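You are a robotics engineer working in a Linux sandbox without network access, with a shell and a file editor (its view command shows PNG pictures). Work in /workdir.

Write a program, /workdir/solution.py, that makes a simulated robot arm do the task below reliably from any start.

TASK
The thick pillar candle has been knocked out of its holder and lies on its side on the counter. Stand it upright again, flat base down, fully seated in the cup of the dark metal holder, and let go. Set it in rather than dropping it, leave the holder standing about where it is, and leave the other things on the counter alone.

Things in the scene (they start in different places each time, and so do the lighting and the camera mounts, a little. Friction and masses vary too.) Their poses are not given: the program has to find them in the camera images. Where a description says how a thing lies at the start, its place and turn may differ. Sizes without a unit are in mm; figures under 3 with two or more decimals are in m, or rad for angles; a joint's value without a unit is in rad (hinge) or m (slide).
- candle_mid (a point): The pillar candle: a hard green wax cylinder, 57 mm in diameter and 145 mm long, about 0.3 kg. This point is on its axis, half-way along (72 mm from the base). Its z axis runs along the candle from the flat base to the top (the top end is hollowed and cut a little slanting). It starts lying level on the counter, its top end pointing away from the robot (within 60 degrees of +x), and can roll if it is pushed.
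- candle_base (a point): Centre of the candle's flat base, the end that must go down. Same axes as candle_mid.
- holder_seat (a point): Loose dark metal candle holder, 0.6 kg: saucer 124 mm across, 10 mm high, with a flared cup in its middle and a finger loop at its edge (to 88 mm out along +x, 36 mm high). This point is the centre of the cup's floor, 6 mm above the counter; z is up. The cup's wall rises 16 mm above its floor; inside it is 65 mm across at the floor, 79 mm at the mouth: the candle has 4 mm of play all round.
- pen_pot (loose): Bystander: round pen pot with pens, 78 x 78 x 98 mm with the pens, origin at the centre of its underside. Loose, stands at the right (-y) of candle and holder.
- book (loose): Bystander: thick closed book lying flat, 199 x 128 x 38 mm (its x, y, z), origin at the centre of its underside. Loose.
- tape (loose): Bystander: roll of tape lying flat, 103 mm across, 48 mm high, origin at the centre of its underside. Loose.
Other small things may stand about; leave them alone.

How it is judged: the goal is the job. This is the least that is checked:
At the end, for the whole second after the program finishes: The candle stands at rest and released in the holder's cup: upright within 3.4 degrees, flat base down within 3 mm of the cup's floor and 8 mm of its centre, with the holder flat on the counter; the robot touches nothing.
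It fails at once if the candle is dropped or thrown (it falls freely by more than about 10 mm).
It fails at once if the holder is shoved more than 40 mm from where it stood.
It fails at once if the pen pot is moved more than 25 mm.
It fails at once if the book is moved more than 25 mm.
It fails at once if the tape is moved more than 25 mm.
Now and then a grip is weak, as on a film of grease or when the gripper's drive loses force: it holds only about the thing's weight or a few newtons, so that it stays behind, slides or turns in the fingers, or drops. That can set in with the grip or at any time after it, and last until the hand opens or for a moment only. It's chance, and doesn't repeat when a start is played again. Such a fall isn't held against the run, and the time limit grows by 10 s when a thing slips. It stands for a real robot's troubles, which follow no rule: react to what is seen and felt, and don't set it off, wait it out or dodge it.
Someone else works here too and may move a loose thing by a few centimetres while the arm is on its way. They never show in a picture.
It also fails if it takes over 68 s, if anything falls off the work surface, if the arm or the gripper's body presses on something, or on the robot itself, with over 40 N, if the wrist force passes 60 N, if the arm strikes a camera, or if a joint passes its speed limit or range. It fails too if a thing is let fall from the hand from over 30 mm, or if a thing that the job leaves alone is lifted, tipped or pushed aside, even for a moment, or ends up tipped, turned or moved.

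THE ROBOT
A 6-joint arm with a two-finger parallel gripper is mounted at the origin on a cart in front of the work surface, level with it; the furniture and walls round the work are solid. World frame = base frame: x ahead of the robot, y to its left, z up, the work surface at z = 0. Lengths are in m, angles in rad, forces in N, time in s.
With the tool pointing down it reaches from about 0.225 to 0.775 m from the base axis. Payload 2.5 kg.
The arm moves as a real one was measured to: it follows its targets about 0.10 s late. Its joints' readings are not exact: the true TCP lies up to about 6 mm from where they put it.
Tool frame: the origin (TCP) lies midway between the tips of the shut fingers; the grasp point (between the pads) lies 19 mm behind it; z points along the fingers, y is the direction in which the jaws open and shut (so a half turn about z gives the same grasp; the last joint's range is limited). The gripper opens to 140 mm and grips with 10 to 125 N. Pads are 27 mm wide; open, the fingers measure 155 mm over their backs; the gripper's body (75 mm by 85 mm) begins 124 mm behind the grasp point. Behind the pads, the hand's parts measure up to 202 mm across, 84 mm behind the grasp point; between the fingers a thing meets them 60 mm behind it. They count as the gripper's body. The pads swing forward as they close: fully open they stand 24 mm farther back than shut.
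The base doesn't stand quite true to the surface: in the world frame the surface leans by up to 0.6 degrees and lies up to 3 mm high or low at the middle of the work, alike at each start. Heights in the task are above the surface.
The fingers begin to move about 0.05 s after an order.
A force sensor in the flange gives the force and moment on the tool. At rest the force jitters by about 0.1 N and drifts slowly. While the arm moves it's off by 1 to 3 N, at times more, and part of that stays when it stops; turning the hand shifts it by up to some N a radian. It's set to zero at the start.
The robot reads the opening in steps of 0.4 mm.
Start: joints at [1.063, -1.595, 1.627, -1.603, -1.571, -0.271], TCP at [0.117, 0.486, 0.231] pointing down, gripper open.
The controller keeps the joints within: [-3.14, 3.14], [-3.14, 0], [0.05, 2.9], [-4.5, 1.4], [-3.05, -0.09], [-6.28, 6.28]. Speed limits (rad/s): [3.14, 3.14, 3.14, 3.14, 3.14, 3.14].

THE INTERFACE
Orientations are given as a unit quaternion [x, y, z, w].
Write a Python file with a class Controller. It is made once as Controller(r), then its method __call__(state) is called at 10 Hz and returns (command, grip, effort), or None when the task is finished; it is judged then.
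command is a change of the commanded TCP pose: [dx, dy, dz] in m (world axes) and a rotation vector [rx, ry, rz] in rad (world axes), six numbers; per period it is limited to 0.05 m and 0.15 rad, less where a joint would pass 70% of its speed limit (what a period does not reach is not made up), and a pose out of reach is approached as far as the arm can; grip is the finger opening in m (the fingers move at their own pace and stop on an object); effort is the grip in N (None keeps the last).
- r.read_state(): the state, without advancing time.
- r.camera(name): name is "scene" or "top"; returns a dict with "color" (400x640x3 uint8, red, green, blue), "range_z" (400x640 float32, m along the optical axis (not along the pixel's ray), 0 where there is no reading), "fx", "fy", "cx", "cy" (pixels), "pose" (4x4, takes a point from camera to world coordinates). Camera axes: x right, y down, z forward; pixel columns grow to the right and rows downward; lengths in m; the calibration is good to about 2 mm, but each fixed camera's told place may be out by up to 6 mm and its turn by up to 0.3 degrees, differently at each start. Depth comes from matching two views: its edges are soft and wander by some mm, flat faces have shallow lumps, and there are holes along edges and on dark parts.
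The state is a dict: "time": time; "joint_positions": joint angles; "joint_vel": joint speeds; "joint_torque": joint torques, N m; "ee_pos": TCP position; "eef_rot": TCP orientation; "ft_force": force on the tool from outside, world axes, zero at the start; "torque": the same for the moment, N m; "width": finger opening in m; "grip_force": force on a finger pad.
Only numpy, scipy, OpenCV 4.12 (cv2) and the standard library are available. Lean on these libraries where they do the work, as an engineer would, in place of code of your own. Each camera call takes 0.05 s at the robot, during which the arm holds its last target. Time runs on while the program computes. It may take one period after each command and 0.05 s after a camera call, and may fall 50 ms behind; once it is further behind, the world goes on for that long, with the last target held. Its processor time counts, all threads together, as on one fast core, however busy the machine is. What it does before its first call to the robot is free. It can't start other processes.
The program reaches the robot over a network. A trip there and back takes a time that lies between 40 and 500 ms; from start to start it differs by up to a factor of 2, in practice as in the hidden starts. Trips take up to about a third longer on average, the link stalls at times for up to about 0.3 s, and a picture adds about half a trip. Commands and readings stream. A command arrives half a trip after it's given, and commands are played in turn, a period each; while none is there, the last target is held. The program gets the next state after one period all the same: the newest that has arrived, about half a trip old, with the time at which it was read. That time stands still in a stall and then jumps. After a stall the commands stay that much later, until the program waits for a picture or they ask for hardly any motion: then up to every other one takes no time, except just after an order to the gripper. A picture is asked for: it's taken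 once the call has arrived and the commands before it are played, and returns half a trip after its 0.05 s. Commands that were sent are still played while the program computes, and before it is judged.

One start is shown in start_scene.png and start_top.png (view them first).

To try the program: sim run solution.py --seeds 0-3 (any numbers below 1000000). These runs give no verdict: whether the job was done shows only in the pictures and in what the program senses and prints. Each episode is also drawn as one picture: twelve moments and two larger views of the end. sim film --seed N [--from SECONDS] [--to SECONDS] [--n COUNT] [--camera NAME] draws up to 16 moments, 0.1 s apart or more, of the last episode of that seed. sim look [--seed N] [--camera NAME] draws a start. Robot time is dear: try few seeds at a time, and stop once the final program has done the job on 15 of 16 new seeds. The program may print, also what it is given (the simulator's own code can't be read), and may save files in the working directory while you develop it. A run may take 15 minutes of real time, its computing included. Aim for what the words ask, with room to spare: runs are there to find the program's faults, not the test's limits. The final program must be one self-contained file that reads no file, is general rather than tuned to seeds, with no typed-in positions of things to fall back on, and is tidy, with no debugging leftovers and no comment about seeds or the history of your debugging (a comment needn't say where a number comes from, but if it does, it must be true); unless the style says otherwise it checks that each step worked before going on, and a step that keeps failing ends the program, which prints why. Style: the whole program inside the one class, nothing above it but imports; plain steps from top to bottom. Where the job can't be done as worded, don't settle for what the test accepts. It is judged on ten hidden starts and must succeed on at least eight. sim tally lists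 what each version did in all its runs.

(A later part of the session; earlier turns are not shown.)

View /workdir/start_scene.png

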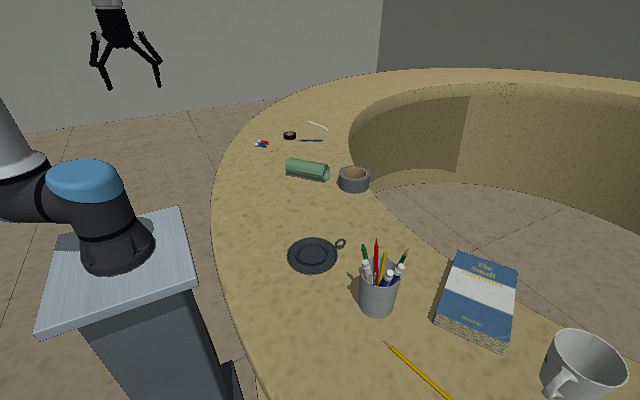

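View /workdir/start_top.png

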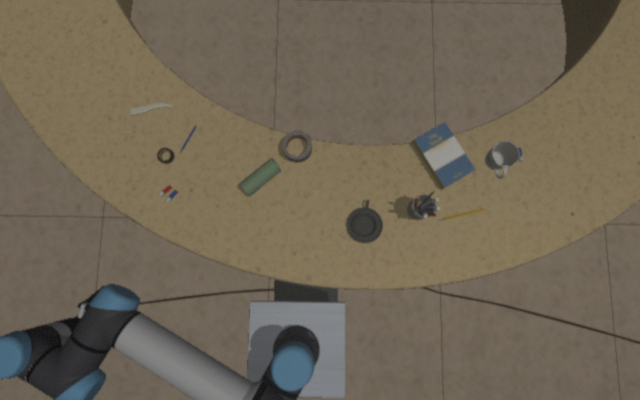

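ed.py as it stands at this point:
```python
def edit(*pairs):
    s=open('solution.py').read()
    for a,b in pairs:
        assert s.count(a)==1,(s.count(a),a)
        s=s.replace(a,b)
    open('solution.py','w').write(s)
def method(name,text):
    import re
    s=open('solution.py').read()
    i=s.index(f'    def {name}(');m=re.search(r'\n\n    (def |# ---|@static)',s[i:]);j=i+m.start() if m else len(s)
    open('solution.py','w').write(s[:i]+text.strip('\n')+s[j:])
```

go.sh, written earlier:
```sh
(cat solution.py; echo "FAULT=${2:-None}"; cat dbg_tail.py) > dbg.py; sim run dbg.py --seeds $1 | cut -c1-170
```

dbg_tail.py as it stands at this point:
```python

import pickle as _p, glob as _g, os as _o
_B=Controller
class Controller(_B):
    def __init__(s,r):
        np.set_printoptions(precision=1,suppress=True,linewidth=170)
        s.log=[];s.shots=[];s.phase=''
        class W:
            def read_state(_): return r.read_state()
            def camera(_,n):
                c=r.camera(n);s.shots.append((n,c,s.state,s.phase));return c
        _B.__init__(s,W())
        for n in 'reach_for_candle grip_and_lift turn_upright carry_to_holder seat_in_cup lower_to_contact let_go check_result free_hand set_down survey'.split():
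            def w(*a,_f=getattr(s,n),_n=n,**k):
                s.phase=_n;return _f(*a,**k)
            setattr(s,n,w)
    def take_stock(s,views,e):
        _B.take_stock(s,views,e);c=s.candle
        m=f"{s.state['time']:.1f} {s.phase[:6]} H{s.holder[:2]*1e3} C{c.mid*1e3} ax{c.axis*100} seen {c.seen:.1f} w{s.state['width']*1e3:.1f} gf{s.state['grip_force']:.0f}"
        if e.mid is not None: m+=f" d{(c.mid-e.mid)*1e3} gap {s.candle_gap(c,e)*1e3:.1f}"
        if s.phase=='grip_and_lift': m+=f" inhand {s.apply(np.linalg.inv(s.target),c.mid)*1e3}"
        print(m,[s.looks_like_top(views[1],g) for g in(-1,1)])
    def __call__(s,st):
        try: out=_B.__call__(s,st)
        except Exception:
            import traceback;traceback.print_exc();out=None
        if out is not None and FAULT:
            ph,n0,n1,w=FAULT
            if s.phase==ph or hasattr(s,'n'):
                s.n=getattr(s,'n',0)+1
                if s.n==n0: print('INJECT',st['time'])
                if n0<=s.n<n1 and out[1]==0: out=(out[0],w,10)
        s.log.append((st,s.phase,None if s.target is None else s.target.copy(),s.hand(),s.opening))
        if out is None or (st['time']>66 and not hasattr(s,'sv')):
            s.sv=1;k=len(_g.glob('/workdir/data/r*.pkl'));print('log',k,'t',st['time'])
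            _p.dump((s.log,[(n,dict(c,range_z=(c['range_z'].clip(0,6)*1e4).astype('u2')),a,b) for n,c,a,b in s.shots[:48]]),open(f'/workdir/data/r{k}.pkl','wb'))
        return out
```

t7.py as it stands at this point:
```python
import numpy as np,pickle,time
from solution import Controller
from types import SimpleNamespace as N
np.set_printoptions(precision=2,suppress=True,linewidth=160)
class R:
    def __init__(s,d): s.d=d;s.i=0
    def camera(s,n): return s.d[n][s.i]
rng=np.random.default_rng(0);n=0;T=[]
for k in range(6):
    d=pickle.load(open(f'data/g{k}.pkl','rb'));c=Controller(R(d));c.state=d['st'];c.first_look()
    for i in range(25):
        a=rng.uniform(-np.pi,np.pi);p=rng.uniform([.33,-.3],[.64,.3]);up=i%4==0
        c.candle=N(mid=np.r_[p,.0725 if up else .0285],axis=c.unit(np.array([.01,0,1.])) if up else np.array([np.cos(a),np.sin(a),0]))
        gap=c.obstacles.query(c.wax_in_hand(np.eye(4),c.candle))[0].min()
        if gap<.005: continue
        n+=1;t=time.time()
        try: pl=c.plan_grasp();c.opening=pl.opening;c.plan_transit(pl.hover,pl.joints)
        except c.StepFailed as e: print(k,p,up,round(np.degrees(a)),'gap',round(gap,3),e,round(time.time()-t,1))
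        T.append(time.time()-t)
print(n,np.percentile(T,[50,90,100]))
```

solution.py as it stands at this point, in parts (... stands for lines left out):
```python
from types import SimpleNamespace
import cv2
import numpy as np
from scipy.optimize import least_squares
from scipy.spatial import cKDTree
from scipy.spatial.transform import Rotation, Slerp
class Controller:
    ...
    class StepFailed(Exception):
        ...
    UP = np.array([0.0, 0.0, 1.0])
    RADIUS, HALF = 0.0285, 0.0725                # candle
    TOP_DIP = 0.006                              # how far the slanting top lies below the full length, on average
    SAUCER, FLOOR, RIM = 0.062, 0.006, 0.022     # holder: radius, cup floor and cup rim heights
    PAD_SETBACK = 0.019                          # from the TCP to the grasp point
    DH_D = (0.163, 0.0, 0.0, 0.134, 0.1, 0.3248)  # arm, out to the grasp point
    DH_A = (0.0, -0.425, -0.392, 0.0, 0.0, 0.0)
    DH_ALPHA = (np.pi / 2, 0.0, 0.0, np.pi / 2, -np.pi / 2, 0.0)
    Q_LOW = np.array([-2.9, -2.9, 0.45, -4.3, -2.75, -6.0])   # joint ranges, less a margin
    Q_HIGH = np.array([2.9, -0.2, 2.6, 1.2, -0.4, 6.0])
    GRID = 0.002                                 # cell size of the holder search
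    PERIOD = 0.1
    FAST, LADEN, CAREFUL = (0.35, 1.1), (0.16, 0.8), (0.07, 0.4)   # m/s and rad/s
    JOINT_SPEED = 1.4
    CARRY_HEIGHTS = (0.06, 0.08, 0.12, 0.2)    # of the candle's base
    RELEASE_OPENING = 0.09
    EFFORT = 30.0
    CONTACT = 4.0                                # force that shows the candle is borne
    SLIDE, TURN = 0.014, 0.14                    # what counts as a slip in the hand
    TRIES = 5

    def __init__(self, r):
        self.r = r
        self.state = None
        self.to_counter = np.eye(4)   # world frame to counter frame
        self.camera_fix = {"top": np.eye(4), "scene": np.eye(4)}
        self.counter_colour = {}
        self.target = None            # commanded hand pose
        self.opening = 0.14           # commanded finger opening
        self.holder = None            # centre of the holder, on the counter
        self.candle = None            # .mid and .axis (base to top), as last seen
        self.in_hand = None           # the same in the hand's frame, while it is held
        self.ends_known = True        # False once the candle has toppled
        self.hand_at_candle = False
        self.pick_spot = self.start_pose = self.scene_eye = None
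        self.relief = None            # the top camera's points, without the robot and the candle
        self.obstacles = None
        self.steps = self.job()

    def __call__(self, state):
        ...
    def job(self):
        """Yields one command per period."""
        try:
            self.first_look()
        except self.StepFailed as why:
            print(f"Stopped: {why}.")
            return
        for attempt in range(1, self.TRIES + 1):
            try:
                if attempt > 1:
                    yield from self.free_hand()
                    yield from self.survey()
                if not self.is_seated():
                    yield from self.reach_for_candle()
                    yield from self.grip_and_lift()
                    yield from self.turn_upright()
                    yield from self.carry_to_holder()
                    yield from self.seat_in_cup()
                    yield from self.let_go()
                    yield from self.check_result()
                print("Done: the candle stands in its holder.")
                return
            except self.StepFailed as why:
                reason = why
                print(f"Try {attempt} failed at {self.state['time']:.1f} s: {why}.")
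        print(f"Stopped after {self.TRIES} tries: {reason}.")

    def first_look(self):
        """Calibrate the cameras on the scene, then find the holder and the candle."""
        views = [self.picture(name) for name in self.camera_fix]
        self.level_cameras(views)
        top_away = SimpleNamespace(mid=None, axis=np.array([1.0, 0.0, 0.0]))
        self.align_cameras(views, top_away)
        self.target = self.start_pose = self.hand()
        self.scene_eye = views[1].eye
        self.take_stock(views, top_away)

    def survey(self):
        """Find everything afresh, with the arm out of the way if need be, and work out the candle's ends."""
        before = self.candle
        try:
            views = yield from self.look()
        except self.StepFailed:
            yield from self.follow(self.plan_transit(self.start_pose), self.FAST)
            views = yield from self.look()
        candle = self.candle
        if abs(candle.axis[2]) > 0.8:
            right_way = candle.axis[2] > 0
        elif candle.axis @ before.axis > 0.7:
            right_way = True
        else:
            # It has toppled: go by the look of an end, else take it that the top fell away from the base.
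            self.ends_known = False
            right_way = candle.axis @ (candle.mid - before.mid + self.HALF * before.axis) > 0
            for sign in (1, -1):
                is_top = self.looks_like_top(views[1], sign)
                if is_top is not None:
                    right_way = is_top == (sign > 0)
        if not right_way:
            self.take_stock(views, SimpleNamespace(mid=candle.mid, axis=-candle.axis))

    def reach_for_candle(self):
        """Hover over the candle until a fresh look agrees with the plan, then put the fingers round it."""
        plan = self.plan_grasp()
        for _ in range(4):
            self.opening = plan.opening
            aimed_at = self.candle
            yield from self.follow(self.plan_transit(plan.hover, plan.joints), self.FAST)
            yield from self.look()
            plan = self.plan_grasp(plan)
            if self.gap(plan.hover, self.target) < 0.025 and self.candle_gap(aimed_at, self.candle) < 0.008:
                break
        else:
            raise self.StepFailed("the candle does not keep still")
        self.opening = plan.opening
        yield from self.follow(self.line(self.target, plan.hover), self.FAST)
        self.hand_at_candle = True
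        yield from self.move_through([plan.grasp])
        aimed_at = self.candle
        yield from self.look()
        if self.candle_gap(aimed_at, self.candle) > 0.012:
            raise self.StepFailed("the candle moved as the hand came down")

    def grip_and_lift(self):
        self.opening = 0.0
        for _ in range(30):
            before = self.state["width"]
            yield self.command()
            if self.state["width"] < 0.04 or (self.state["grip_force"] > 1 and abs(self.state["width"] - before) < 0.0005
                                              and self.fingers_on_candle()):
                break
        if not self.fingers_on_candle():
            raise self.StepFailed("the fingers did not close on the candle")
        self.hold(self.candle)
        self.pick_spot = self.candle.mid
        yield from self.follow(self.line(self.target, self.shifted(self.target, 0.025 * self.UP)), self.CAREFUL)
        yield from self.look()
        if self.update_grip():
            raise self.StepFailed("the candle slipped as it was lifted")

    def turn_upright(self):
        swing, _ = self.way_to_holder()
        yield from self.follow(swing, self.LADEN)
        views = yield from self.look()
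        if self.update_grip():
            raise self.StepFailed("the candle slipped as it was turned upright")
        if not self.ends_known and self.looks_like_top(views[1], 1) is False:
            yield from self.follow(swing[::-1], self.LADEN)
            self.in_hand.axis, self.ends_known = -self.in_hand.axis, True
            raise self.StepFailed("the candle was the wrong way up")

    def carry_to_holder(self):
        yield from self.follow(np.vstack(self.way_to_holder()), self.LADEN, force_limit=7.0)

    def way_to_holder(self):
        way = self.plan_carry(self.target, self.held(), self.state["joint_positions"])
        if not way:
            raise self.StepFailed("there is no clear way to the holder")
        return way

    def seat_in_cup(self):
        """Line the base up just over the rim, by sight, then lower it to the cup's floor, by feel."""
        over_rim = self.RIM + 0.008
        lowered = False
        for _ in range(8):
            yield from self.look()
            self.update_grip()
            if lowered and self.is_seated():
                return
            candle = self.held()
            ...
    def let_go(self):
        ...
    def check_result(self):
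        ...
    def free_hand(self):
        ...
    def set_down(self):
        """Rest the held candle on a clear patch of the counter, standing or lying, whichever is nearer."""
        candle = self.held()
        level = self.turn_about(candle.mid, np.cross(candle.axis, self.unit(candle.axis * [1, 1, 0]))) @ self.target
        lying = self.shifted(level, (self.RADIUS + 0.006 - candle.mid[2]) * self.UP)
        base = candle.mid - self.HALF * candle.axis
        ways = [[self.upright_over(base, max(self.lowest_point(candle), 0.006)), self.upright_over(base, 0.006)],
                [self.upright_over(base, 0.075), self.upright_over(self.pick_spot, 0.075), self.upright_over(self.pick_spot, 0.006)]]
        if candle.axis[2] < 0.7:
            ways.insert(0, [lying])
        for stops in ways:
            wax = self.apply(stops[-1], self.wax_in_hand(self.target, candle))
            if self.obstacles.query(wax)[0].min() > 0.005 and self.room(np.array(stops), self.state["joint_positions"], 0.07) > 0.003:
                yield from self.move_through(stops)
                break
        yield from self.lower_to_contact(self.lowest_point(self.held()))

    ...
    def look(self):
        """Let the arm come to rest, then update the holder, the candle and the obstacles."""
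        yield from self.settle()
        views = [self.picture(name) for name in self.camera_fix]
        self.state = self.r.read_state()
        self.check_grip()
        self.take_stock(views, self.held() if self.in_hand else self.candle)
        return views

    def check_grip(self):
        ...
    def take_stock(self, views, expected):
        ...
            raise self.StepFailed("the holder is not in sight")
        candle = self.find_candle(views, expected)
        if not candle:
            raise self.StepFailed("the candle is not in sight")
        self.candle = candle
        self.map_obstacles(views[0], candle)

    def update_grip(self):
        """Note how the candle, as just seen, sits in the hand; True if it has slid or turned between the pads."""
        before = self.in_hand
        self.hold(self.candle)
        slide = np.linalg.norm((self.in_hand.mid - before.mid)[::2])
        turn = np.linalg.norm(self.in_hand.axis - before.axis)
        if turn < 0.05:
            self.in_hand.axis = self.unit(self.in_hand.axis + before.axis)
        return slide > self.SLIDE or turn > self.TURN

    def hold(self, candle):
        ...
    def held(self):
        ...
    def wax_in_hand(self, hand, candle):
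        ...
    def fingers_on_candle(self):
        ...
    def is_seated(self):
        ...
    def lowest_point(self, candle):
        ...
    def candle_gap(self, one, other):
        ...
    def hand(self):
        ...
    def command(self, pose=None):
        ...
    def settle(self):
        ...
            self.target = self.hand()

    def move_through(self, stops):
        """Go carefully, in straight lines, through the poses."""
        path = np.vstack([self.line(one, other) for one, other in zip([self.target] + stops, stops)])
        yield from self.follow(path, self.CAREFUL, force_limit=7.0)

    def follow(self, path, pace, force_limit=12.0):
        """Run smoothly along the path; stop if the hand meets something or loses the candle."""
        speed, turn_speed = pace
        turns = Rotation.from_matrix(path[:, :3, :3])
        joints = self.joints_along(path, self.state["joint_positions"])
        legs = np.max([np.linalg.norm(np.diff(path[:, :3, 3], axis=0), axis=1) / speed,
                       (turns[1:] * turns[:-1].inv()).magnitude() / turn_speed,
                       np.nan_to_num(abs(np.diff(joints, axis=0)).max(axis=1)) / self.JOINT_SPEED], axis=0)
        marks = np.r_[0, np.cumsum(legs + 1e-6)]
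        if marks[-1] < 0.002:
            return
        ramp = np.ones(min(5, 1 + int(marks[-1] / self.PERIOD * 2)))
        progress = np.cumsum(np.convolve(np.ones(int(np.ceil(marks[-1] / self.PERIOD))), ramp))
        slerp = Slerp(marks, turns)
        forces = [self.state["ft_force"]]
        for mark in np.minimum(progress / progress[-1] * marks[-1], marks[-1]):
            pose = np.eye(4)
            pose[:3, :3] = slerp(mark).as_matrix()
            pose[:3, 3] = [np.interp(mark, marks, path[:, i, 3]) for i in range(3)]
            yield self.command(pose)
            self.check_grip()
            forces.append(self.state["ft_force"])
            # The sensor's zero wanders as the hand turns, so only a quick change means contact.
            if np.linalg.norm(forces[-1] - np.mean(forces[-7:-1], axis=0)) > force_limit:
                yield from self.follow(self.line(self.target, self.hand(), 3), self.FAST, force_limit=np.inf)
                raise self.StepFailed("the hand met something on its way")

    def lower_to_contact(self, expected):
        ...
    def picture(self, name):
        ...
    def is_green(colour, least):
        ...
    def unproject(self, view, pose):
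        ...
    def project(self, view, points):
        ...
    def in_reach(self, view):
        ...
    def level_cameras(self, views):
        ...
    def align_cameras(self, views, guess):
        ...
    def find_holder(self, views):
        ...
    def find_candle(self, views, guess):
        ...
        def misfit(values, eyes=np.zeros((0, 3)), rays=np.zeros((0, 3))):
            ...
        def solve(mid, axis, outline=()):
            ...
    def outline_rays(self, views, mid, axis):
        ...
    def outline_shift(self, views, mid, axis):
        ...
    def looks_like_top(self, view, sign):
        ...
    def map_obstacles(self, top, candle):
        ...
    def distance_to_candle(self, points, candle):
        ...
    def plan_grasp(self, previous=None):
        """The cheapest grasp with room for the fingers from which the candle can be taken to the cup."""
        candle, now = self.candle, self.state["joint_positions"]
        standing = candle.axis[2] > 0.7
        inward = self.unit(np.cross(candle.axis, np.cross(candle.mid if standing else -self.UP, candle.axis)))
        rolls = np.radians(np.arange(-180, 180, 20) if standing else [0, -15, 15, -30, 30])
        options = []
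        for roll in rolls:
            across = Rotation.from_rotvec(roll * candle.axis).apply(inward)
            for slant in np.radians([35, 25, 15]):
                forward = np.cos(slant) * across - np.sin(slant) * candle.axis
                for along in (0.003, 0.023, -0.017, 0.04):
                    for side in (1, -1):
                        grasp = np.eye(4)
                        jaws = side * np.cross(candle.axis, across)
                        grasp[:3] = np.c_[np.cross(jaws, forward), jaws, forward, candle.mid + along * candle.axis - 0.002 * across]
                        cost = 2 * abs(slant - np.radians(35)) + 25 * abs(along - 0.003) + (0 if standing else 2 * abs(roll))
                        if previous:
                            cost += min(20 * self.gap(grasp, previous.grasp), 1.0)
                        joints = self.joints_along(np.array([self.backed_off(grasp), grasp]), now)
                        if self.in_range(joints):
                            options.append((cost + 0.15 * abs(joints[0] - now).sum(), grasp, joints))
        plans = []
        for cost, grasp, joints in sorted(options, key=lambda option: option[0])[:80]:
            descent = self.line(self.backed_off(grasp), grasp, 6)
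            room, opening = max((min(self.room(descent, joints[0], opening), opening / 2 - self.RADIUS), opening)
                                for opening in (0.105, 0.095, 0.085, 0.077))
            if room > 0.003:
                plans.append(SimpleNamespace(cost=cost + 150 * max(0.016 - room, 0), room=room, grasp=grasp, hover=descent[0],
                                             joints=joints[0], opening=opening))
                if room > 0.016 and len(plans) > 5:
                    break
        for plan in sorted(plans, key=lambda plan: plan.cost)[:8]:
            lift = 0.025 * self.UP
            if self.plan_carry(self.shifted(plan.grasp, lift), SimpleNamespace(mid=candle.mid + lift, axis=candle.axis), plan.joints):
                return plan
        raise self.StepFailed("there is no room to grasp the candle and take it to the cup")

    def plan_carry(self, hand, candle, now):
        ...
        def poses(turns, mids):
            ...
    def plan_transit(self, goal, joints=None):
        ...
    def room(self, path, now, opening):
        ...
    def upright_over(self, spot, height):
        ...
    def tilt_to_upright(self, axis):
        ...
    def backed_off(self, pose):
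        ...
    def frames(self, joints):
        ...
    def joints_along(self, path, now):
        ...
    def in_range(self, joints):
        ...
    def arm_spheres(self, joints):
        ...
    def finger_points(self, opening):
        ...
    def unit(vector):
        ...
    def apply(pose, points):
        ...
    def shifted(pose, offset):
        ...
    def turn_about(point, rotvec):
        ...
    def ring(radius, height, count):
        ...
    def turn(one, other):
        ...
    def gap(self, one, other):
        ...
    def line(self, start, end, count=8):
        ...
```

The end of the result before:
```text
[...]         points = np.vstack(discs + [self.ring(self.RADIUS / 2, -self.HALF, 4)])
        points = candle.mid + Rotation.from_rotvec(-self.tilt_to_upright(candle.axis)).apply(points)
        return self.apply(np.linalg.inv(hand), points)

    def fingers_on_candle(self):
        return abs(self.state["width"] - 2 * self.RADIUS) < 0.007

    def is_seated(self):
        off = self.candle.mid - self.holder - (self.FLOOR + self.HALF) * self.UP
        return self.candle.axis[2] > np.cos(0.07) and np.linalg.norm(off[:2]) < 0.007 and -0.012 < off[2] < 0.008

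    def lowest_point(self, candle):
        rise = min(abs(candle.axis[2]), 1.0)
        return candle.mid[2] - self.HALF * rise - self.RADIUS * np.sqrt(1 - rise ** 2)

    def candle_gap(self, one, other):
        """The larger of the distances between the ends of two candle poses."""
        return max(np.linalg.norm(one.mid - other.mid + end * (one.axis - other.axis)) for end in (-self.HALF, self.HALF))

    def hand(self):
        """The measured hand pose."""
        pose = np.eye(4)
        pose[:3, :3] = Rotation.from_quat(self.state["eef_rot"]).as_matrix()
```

```bash
cd /workdir; python3 - <<'E'
from ed import *
method('carry_to_holder','''
    def carry_to_holder(self):
        """Carry in short legs: only a look shows a candle that has slid down between the pads."""
        for _ in range(8):
            swing, carry = self.way_to_holder()
            legs = max(np.ceil(np.linalg.norm((self.held().mid - self.holder)[:2]) / self.LEG), 1)
            yield from self.follow(np.vstack([swing, carry[:round(len(carry) / legs)]]), self.LADEN, force_limit=7.0, needs_grip=True)
            if legs == 1:
                return
            yield from self.look()
            if self.update_grip():
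                raise self.StepFailed("the candle slipped as it was carried")
        raise self.StepFailed("the holder was not reached")
''')
method('grip_and_lift','''
    def grip_and_lift(self):
        self.opening = 0.0
        for _ in range(25):
            before = self.state["width"]
            yield self.command()
            if self.state["width"] < 0.065 and abs(self.state["width"] - before) < 0.0005 and self.state["grip_force"] > 0.5:
                break
        if not self.fingers_on_candle():
            raise self.StepFailed("the fingers did not close on the candle")
        self.hold(self.candle)
        self.pick_spot = self.candle.mid
        yield from self.follow(self.line(self.target, self.shifted(self.target, 0.025 * self.UP)), self.CAREFUL, needs_grip=True)
        yield from self.look()
        if self.update_grip():
            raise self.StepFailed("the candle slipped as it was lifted")
''')
edit(("        yield from self.follow(swing, self.LADEN)\n        views = yield from self.look()\n        if self.update_grip():",
      "        yield from self.follow(swing, self.LADEN, needs_grip=True)\n        views = yield from self.look()\n        # The arm's and the cameras' errors look like a shift in the hand once it has turned.\n        if self.update_grip(allowance=0.008):"),
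("def update_grip(self):","def update_grip(self, allowance=0.0):"),
("slide > self.SLIDE or","slide > self.SLIDE + allowance or"),
("force_limit=12.0):","force_limit=12.0, needs_grip=False):"),
("""            self.check_grip()
            forces""","""            self.check_grip()
            if needs_grip and self.state["grip_force"] < self.EFFORT / 3:
                raise self.StepFailed("the grip lost its force")
            forces"""),
("    CARRY_HEIGHTS = (0.06, 0.08, 0.12, 0.2)    # of the candle's base\n","    CARRY_HEIGHTS = (0.06, 0.08, 0.12, 0.2)      # of the candle's base\n    LEG = 0.15                                   # longest carry between two looks\n"),
("SLIDE, TURN = 0.014,","SLIDE, TURN = 0.013,"),
("""        level = self.turn_about(candle.mid, np.cross(candle.axis, self.unit(candle.axis * [1, 1, 0]))) @ self.target
""","""        level = self.turn_about(candle.mid, np.arcsin(candle.axis[2]) * self.unit(np.cross(self.UP, candle.axis))) @ self.target
"""),
("""            self.opening = plan.opening
            aimed_at = self.candle
            yield from self.follow(self.plan_transit(plan.hover, plan.joints), self.FAST)
""","""            self.opening = plan.opening
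            aimed_at = self.candle
            yield from self.follow(plan.transit, self.FAST)
"""),
("yield from self.follow(self.line(self.target, plan.hover), self.FAST)","yield from self.follow(plan.transit, self.FAST)"),
("""            yield from self.follow(self.plan_transit(self.start_pose), self.FAST)
""","""            away = self.plan_transit(self.start_pose, self.start_joints, self.opening)
            if away is not None:
                yield from self.follow(away, self.FAST)
"""),
("""            if self.plan_carry(self.shifted(plan.grasp, lift), SimpleNamespace(mid=candle.mid + lift, axis=candle.axis), plan.joints):
""","""            lifted = SimpleNamespace(mid=candle.mid + lift, axis=candle.axis)
            plan.transit = self.plan_transit(plan.hover, plan.joints, plan.opening)
            if plan.transit is not None and self.plan_carry(self.shifted(plan.grasp, lift), lifted, plan.joints):
"""),
("        self.scene_eye = views[1].eye\n","        self.start_joints, self.scene_eye = self.state[\"joint_positions\"], views[1].eye\n"),
("self.start_pose = self.scene_eye = None","self.start_pose = self.start_joints = self.scene_eye = None"),
("""        print(f"Stopped after {self.TRIES} tries: {reason}.")
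""","""        print(f"Stopped after {self.TRIES} tries: {reason}.")
        try:
            yield from self.free_hand()
        except self.StepFailed as why:
            print(f"The hand could not be freed: {why}.")
"""),
)
method('plan_transit','''
    def plan_transit(self, goal, near, opening):
        """A path for the empty hand, arching over whatever is in the way; None if there is none."""
        now = self.joints_along(self.target[None], self.state["joint_positions"])[0]
        end = self.joints_along(goal[None], near)[0]
        parts = np.linspace(0, 1, 25)
        direct = self.frames(now + np.outer(parts, end - now))[-1]
        wanted = min(0.03, self.room(direct[:1], now, opening) - 0.004, self.room(direct[-1:], end, opening) - 0.004)
        for arch in (0.0, 0.04, 0.08, 0.14, 0.2):
            path = direct.copy()
            path[:, 2, 3] += arch * np.sqrt(4 * parts * (1 - parts))
            fingers = self.apply(path, self.finger_points(opening)).reshape(-1, 3)
            to_candle = self.distance_to_candle(fingers, self.candle).reshape(len(path), -1).min(axis=1)
            if self.room(path, now, opening) > max(wanted, 0) and to_candle.min() > min(0.025, to_candle[[0, -1]].min() - 0.004):
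                return path
        return None
''')
s=open('dbg_tail.py').read()
s=s.replace("        if out is not None and FAULT:","""        if out is not None and FAULT and FAULT!='flip':""")
s=s.replace("    def __call__","""    def first_look(s):
        _B.first_look(s)
        if FAULT=='flip': s.candle.axis=-s.candle.axis;s.ends_known=False
    def __call__""")
open('dbg_tail.py','w').write(s)
E
sed -i 's/;c.opening=pl.opening;c.plan_transit(pl.hover,pl.joints)//' t7.py; OMP_NUM_THREADS=1 python3 t7.py; rm data/r*.pkl; sh go.sh 23 "'flip'"; sh go.sh 24 "('carry_to_holder',6,7,.0572)";  sh go.sh 25 "('turn_upright',24,27,.075)"
```

```text
111 [0.23 0.42 0.93]
seed 23: stopped at 68.00 s: out of time (68.0 s, 2.42 s of it while the program computed)
  peaks (forces smoothed over 0.04 s; joint_speed as a share of its limit): {'wrist_N': 17.36, 'joint_speed': 0.39}; upsets: ['candle was moved 27 mm at 1.7 s']
  printed:
    0.0  H[483.9 -88.4] C[400.5 194.3  27.8] ax[ 72.2 -69.2  -0.2] seen 2.5 w139.9 gf0 [None, None]
    3.3 reach_ H[483.9 -88.4] C[417.9 214.6  27.6] ax[-71.3  70.1  -0.6] seen 2.4 w105.1 gf0 d[17.4 20.3 -0.2] gap 27.6 [None, None]
    4.5 reach_ H[483.9 -88.5] C[417.8 214.7  27.6] ax[-72.3  69.1  -0.3] seen 2.4 w105.1 gf0 d[-0.1  0.1  0. ] gap 1.0 [None, None]
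    7.5 reach_ H[483.8 -88.5] C[417.2 214.3  28.3] ax[-72.7  68.6  -0.5] seen 2.0 w105.1 gf0 d[-0.6 -0.4  0.6] gap 1.3 [None, None]
    9.7 grip_a H[483.9 -88.4] C[417.  216.3  53.4] ax[-73.7  67.5   2.1] seen 2.0 w55.2 gf31 d[-0.1  2.   0.1] gap 3.7 inhand [-0.4  0.6  1.8] [None, None]
    14.1 turn_u H[483.5 -88.2] C[415.2 204.7 143.3] ax[ -2.3   1.4 100. ] seen 2.1 w55.2 gf31 d[ -1.9 -11.6  10.8] gap 16.6 [None, True]
    16.1 carry_ H[483.9 -87.6] C[449.6 138.1 131.7] ax[ -1.4  -0.5 100. ] seen 2.1 w55.2 gf31 d[ 0.3 -0.1 -0.8] gap 1.6 [None, None]
    18.1 carry_ H[483.8 -88. ] C[476.7  47.4 134.2] ax[ -0.7   0.7 100. ] seen 2.1 w55.2 gf31 d[-0.3 -0.1  1.7] gap 1.9 [None, True]
    20.4 seat_i H[484.  -88.3] C[484.2 -88.1 132.4] ax[ -1.    0.5 100. ] seen 2.1 w55.2 gf31 d[ 0.4 -0.  -0.1] gap 1.1 [None, None]
    22.1 seat_i H[484.1 -88.2] C[484.3 -88.3 103. ] ax[ -0.3   2.2 100. ] seen 2.0 w55.2 gf31 d[0.3 0.  0.5] gap 1.7 [None, None]
    25.4 lower_ H[484.1 -88.2] C[484.2 -88.6  83.7] ax[  0.2   2.7 100. ] seen 1.9 w55.2 gf31 d[ 0.  -0.4 -0.7] gap 2.5 [None, None]
    27.7 check_ H[484.1 -88.1] C[499.9 -89.2  74.5] ax[26.1  4.2 96.4] seen 2.5 w90.0 gf0 d[15.7 -0.6 -9.2] gap 36.3 [None, False]
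    Try 1 failed at 27.7 s: the candle is not seated after letting go.
    28.5 survey H[484.1 -88.1] C[499.5 -89.7  74.6] ax[26.   3.9 96.5] seen 2.5 w90.0 gf0 d[-0.4 -0.4  0.1] gap 0.8 [None, False]
    30.3 reach_ H[484.3 -88.4] C[500.1 -88.5  73.5] ax[25.3  2.9 96.7] seen 2.8 w105.1 gf0 d[ 0.6  1.2 -1.1] gap 2.6 [None, False]
    33.2 reach_ H[484.3 -88.6] C[500.1 -88.8  73.9] ax[25.9  3.9 96.5] seen 2.8 w105.1 gf0 d[-0.  -0.3  0.4] gap 1.3 [None, False]
    35.5 grip_a H[484.5 -88.7] C[501.1 -90.4  99.1] ax[24.9  4.5 96.7] seen 2.9 w55.6 gf30 d[ 1.  -1.5  0.2] gap 2.7 inhand [-0.1 -1.9  3.6] [None, None]
    37.2 turn_u H[484.4 -88.6] C[502.6 -90.3 132.4] ax[ -1.    0.3 100. ] seen 2.7 w55.6 gf30 d[ 1.5  0.1 -0.1] gap 2.2 [None, False]
    Try 2 failed at 38.1 s: the candle was the wrong way up.
    39.0 free_h H[484.5 -88.7] C[499.5 -90.7  92.8] ax[-25.   -4.4 -96.7] seen 2.9 w55.6 gf30 d[-3.  -0.4 -5.8] gap 6.7 [False, None]
    45.0 survey H[484.4 -88.6] C[500.1 -89.7  67.9] ax[-25.7  -3.9 -96.6] seen 2.8 w90.0 gf0 d[ 0.6  1.  -3.5] gap 3.7 [False, None]
    45.0 survey H[484.4 -88.6] C[501.6 -89.5  73.7] ax[25.7  3.9 96.6] seen 2.8 w90.0 gf0 d[1.5 0.2 5.8] gap 6.0 [None, False]
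    46.2 reach_ H[484.4 -88.5] C[501.7 -89.4  73.5] ax[25.9  3.6 96.5] seen 2.8 w105.1 gf0 d[ 0.1  0.1 -0.2] gap 0.3 [None, False]
    49.1 reach_ H[484.4 -88.6] C[502.  -89.4  73.9] ax[25.7  4.1 96.6] seen 2.8 w105.1 gf0 d[ 0.3 -0.1  0.4] gap 0.7 [None, False]
    51.3 grip_a H[485.1 -89.6] C[502.8 -91.1  98.5] ax[25.8  4.1 96.5] seen 2.9 w55.9 gf30 d[ 0.8 -1.6 -0.4] gap 2.1 inhand [-0.8 -1.9  3.8] [None, None]
    53.1 turn_u H[485.  -89.6] C[504.  -90.6 133. ] ax[ -1.9  -2.1 100. ] seen 2.7 w55.9 gf30 d[1.2 0.5 0.5] gap 3.3 [None, False]
    54.5 seat_i H[485.  -89.8] C[485.2 -89.4 132. ] ax[ -0.2   0.7 100. ] seen 2.7 w55.9 gf30 d[ 0.3  0.2 -0.5] gap 0.8 [None, False]
    56.2 seat_i H[484.9 -89.6] C[484.8 -90.5 102.4] ax[  0.7   1.3 100. ] seen 2.7 w55.9 gf30 d[-0.2 -0.7 -0.1] gap 1.8 [None, False]
    59.7 lower_ H[484.8 -89.6] C[484.8 -90.2  81.8] ax[  1.9   1.9 100. ] seen 2.5 w55.9 gf31 d[-0.1 -0.6 -0. ] gap 2.5 [None, False]
    62.2 check_ H[484.9 -89.4] C[499.4 -84.2  73.6] ax[26.   4.3 96.5] seen 2.8 w90.0 gf0 d[14.6  6.  -8.2] gap 35.5 [None, None]
    Try 3 failed at 62.2 s: the candle is not seated after letting go.
    62.9 survey H[484.9 -89.3] C[499.2 -84.4  73.8] ax[26.1  5.1 96.4] seen 2.8 w90.0 gf0 d[-0.1 -0.2  0.2] gap 0.8 [None, None]
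    64.8 reach_ H[484.9 -89.3] C[499.  -84.7  73.1] ax[26.1  4.9 96.4] seen 2.8 w105.1 gf0 d[-0.2 -0.3 -0.7] gap 0.8 [None, None]
    log 0 t 66.075
    67.7 reach_ H[484.9 -89.1] C[499.1 -84.7  74. ] ax[26.   4.5 96.5] seen 2.8 w105.1 gf0 d[ 0.1 -0.1  0.9] gap 0.9 [None, None]
seed 23 drawn, picture: /workdir/pics/film_29_23.png
1 run
seed 24: ran (55.36 s, 2.09 s of it while the program computed)
  peaks (forces smoothed over 0.04 s; joint_speed as a share of its limit): {'wrist_N': 12.82, 'joint_speed': 0.36}; upsets: ['candle was moved 35 mm at 2.4 s']
  printed:
    0.0  H[515.1 -75.7] C[555.2 105.8  28.4] ax[79.6 60.5 -0.6] seen 2.2 w139.9 gf0 [False, None]
    3.8 reach_ H[515.2 -75.7] C[523.4  93.2  27.3] ax[78.  62.6 -1.6] seen 1.9 w105.1 gf0 d[-31.7 -12.6  -1. ] gap 34.8 [None, None]
    5.0 reach_ H[515.2 -75.7] C[522.7  92.4  27.9] ax[78.4 62.  -1.8] seen 2.0 w105.1 gf0 d[-0.8 -0.8  0.6] gap 1.3 [None, None]
    7.8 reach_ H[515.1 -75.7] C[522.7  92.7  27.7] ax[79.  61.3 -0.8] seen 1.4 w105.1 gf0 d[-0.   0.2 -0.2] gap 1.3 [False, None]
    Try 1 failed at 8.7 s: the grip lost its force.
    9.5 free_h H[515.2 -75.7] C[518.2  96.4  29.4] ax[77.  63.8 -0. ] seen 1.4 w54.4 gf35 d[-4.5  3.8 -5.8] gap 9.2 [None, None]
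    13.6 survey H[515.2 -75.6] C[528.   81.9  27.1] ax[74.7 66.4 -2.4] seen 2.1 w90.0 gf0 d[  9.9 -14.5  -1.1] gap 21.8 [None, None]
    15.2 reach_ H[515.  -75.7] C[529.7  82.8  26.6] ax[77.5 63.2  1.3] seen 1.5 w105.1 gf0 d[ 1.7  0.9 -0.5] gap 4.6 [False, None]
    16.4 reach_ H[515.2 -75.7] C[527.5  82.9  25.3] ax[74.4 66.8 -3.2] seen 1.7 w105.1 gf0 d[-2.3  0.1 -1.2] gap 6.9 [None, None]
    17.6 reach_ H[514.9 -75.9] C[529.2  83.1  26.2] ax[76.8 64.1 -0.3] seen 1.5 w105.1 gf0 d[1.7 0.2 0.9] gap 4.8 [False, None]
    19.0 reach_ H[515.2 -75.6] C[527.7  82.3  26.1] ax[74.6 66.6 -2. ] seen 1.8 w105.1 gf0 d[-1.4 -0.7 -0.1] gap 3.5 [False, None]
    Try 2 failed at 19.0 s: the candle does not keep still.
    19.7 survey H[515.1 -75.8] C[527.5  83.1  25.6] ax[73.4 67.7 -4.7] seen 1.8 w105.1 gf0 d[-0.2  0.7 -0.5] gap 3.1 [None, None]
    20.9 reach_ H[514.8 -76. ] C[528.2  82.4  26.2] ax[75.6 65.5 -1.9] seen 1.6 w105.1 gf0 d[ 0.8 -0.7  0.6] gap 4.2 [False, None]
    24.1 reach_ H[515.1 -75.6] C[529.5  81.8  27. ] ax[75.6 65.4 -0.1] seen 1.1 w105.1 gf0 d[ 1.3 -0.5  0.8] gap 2.5 [False, None]
    26.2 grip_a H[515.  -75.7] C[525.3  84.9  46.6] ax[75.7 65.3 -2. ] seen 1.0 w54.1 gf34 d[-4.2  3.1 -5.4] gap 8.5 inhand [-0.3 -3.8  7.5] [False, None]
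    30.0 turn_u H[515.1 -75.5] C[520.2  89.1 127.4] ax[-3.1 -2.4 99.9] seen 1.8 w54.1 gf35 d[-5.1  4.2 -5.1] gap 9.3 [None, True]
    INJECT 30.575
    Try 3 failed at 30.9 s: the grip lost its force.
    31.7 free_h H[515.1 -76.1] C[523.7  22.6  86.8] ax[-3.4 -1.3 99.9] seen 1.9 w54.1 gf34 d[ -0.7  -0.5 -45.7] gap 45.9 [None, True]
    35.7 survey H[515.1 -76.1] C[526.3  21.8  74.3] ax[ -0.2  -1.  100. ] seen 2.1 w90.0 gf0 d[ 2.2 -0.5  1. ] gap 2.6 [None, True]
    37.3 reach_ H[515.  -76.2] C[526.5  22.3  73.2] ax[  0.3   0.2 100. ] seen 2.0 w105.1 gf0 d[ 0.2  0.5 -1.1] gap 1.8 [None, True]
    40.1 reach_ H[515.1 -76. ] C[524.6  21.6  75.6] ax[ -1.1  -0.1 100. ] seen 1.9 w105.1 gf0 d[-1.9 -0.7  2.4] gap 3.9 [None, True]
    42.2 grip_a H[515.  -76.1] C[527.1  25.3  97.5] ax[ -2.2  -1.9 100. ] seen 1.9 w54.1 gf33 d[ 2.5  3.8 -3.1] gap 7.5 inhand [-2.7 -2.8  2.6] [None, True]
    43.8 turn_u H[515.1 -76. ] C[526.8  25.7 133.4] ax[ -1.5  -2.7 100. ] seen 2.0 w54.1 gf33 d[-0.3  0.4  0.9] gap 2.7 [None, True]
    45.7 seat_i H[515.7 -75.7] C[514.5 -77.1 132.9] ax[  0.5  -1.5 100. ] seen 2.5 w54.1 gf33 d[-0.6 -1.1  0.4] gap 2.2 [None, True]
    47.4 seat_i H[515.3 -76.1] C[516.7 -75.7 101. ] ax[ -0.7  -0.3 100. ] seen 2.5 w54.1 gf33 d[ 0.9  0.  -1.5] gap 2.1 [None, True]
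    51.6 lower_ H[515.3 -76.2] C[514.9 -76.2  80.8] ax[ -0.6  -2.  100. ] seen 2.2 w54.1 gf33 d[-0.4 -0.1  2.4] gap 3.0 [None, True]
    53.9 check_ H[515.2 -76.2] C[515.8 -76.9  81. ] ax[ 0.7 -3.8 99.9] seen 2.5 w90.0 gf0 d[ 0.9 -0.7  0.2] gap 3.3 [None, True]
    Done: the candle stands in its holder.
    log 1 t 53.3417
seed 24 drawn, picture: /workdir/pics/film_30_24.png
1 run
seed 25: ran (38.28 s, 1.02 s of it while the program computed)
  peaks (forces smoothed over 0.04 s; joint_speed as a share of its limit): {'wrist_N': 10.22, 'joint_speed': 0.37}
  printed:
    0.0  H[ 396.4 -197.7] C[536.2 122.8  27.8] ax[ 83.5 -55.    0.2] seen 2.3 w139.9 gf0 [None, None]
    3.8 reach_ H[ 396.7 -197.9] C[536.2 122.9  28.1] ax[ 83.6 -54.8   0.2] seen 2.3 w105.1 gf0 d[0.  0.1 0.3] gap 0.4 [None, None]
    6.3 reach_ H[ 396.8 -197.7] C[536.1 122.1  28.2] ax[ 82.6 -56.3   1.4] seen 1.9 w105.1 gf0 d[-0.1 -0.8  0.1] gap 2.3 [None, None]
    8.2 grip_a H[ 396.9 -197.7] C[532.3 119.8  53.4] ax[ 81.4 -58.    2.1] seen 1.9 w55.9 gf30 d[-3.8 -2.3  0.2] gap 7.2 inhand [-2.7  4.8  3.9] [None, None]
    INJECT 10.5417
    Try 1 failed at 10.7 s: the grip lost its force.
    11.4 free_h H[ 396.6 -197.7] C[537.1 131.8  74.8] ax[-10.2  -3.4  99.4] seen 1.3 w54.1 gf30 d[  4.7  12.  -57.7] gap 60.3 [None, None]
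    14.6 survey H[ 396.5 -197.7] C[539.4 132.9  69.6] ax[-2.4 -3.9 99.9] seen 1.5 w90.0 gf0 d[ 2.   1.6 -6.9] gap 9.0 [None, True]
    16.1 reach_ H[ 396.5 -197.7] C[539.4 133.3  72.3] ax[ -1.9  -2.1 100. ] seen 1.5 w105.1 gf0 d[0.  0.5 2.8] gap 3.3 [None, True]
    18.8 reach_ H[ 396.7 -197.7] C[539.7 133.3  73.1] ax[ -0.3  -1.2 100. ] seen 1.6 w105.1 gf0 d[ 0.3 -0.   0.8] gap 1.8 [None, True]
    20.7 grip_a H[ 396.6 -197.7] C[538.2 132.3  97.3] ax[-3.2 -5.6 99.8] seen 1.5 w55.2 gf32 d[-1.6 -1.  -0.8] gap 4.5 inhand [-1.   1.5  3.7] [None, True]
    22.3 turn_u H[ 396.7 -197.7] C[538.1 131.5 133.7] ax[ -0.    0.7 100. ] seen 1.5 w55.2 gf32 d[-0.1 -0.8  1.2] gap 1.8 [None, None]
    24.1 carry_ H[ 396.7 -197.7] C[525.3  32.5 133. ] ax[  0.   -0.7 100. ] seen 1.9 w55.2 gf32 d[ 0.2 -1.2  0.5] gap 1.9 [None, None]
    25.9 carry_ H[ 396.7 -197.6] C[486.4 -76.9 131. ] ax[ -0.4   0.  100. ] seen 2.3 w55.2 gf32 d[ 0.7 -0.2 -1.5] gap 1.9 [None, None]
    27.6 carry_ H[ 396.5 -197.5] C[ 453.7 -132.6  133. ] ax[  0.8   0.2 100. ] seen 2.7 w55.2 gf32 d[ 0.6 -0.4  0.5] gap 1.3 [None, None]
    29.3 seat_i H[ 396.5 -198.4] C[ 396.5 -198.1  131.7] ax[ -0.3  -0.5 100. ] seen 3.3 w55.2 gf32 d[-0.  -0.7 -0.8] gap 1.3 [None, None]
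    30.7 seat_i H[ 396.5 -198.1] C[ 396.8 -198.2  102.2] ax[  0.8   1.  100. ] seen 3.1 w55.2 gf32 d[ 0.3  0.2 -0.3] gap 1.2 [None, None]
    34.6 lower_ H[ 396.7 -198.2] C[ 396.7 -198.6   72.3] ax[  1.1   1.5 100. ] seen 2.9 w55.2 gf32 d[ 0.2 -0.6 -6.3] gap 6.5 [None, True]
    36.8 check_ H[ 396.8 -197.9] C[ 395.3 -198.3   70.4] ax[ -1.    0.8 100. ] seen 2.8 w90.0 gf0 d[-1.4  0.3 -1.9] gap 3.1 [None, True]
    Done: the candle stands in its holder.
    log 2 t 36.2583
seed 25 drawn, picture: /workdir/pics/film_31_25.png
1 run
```

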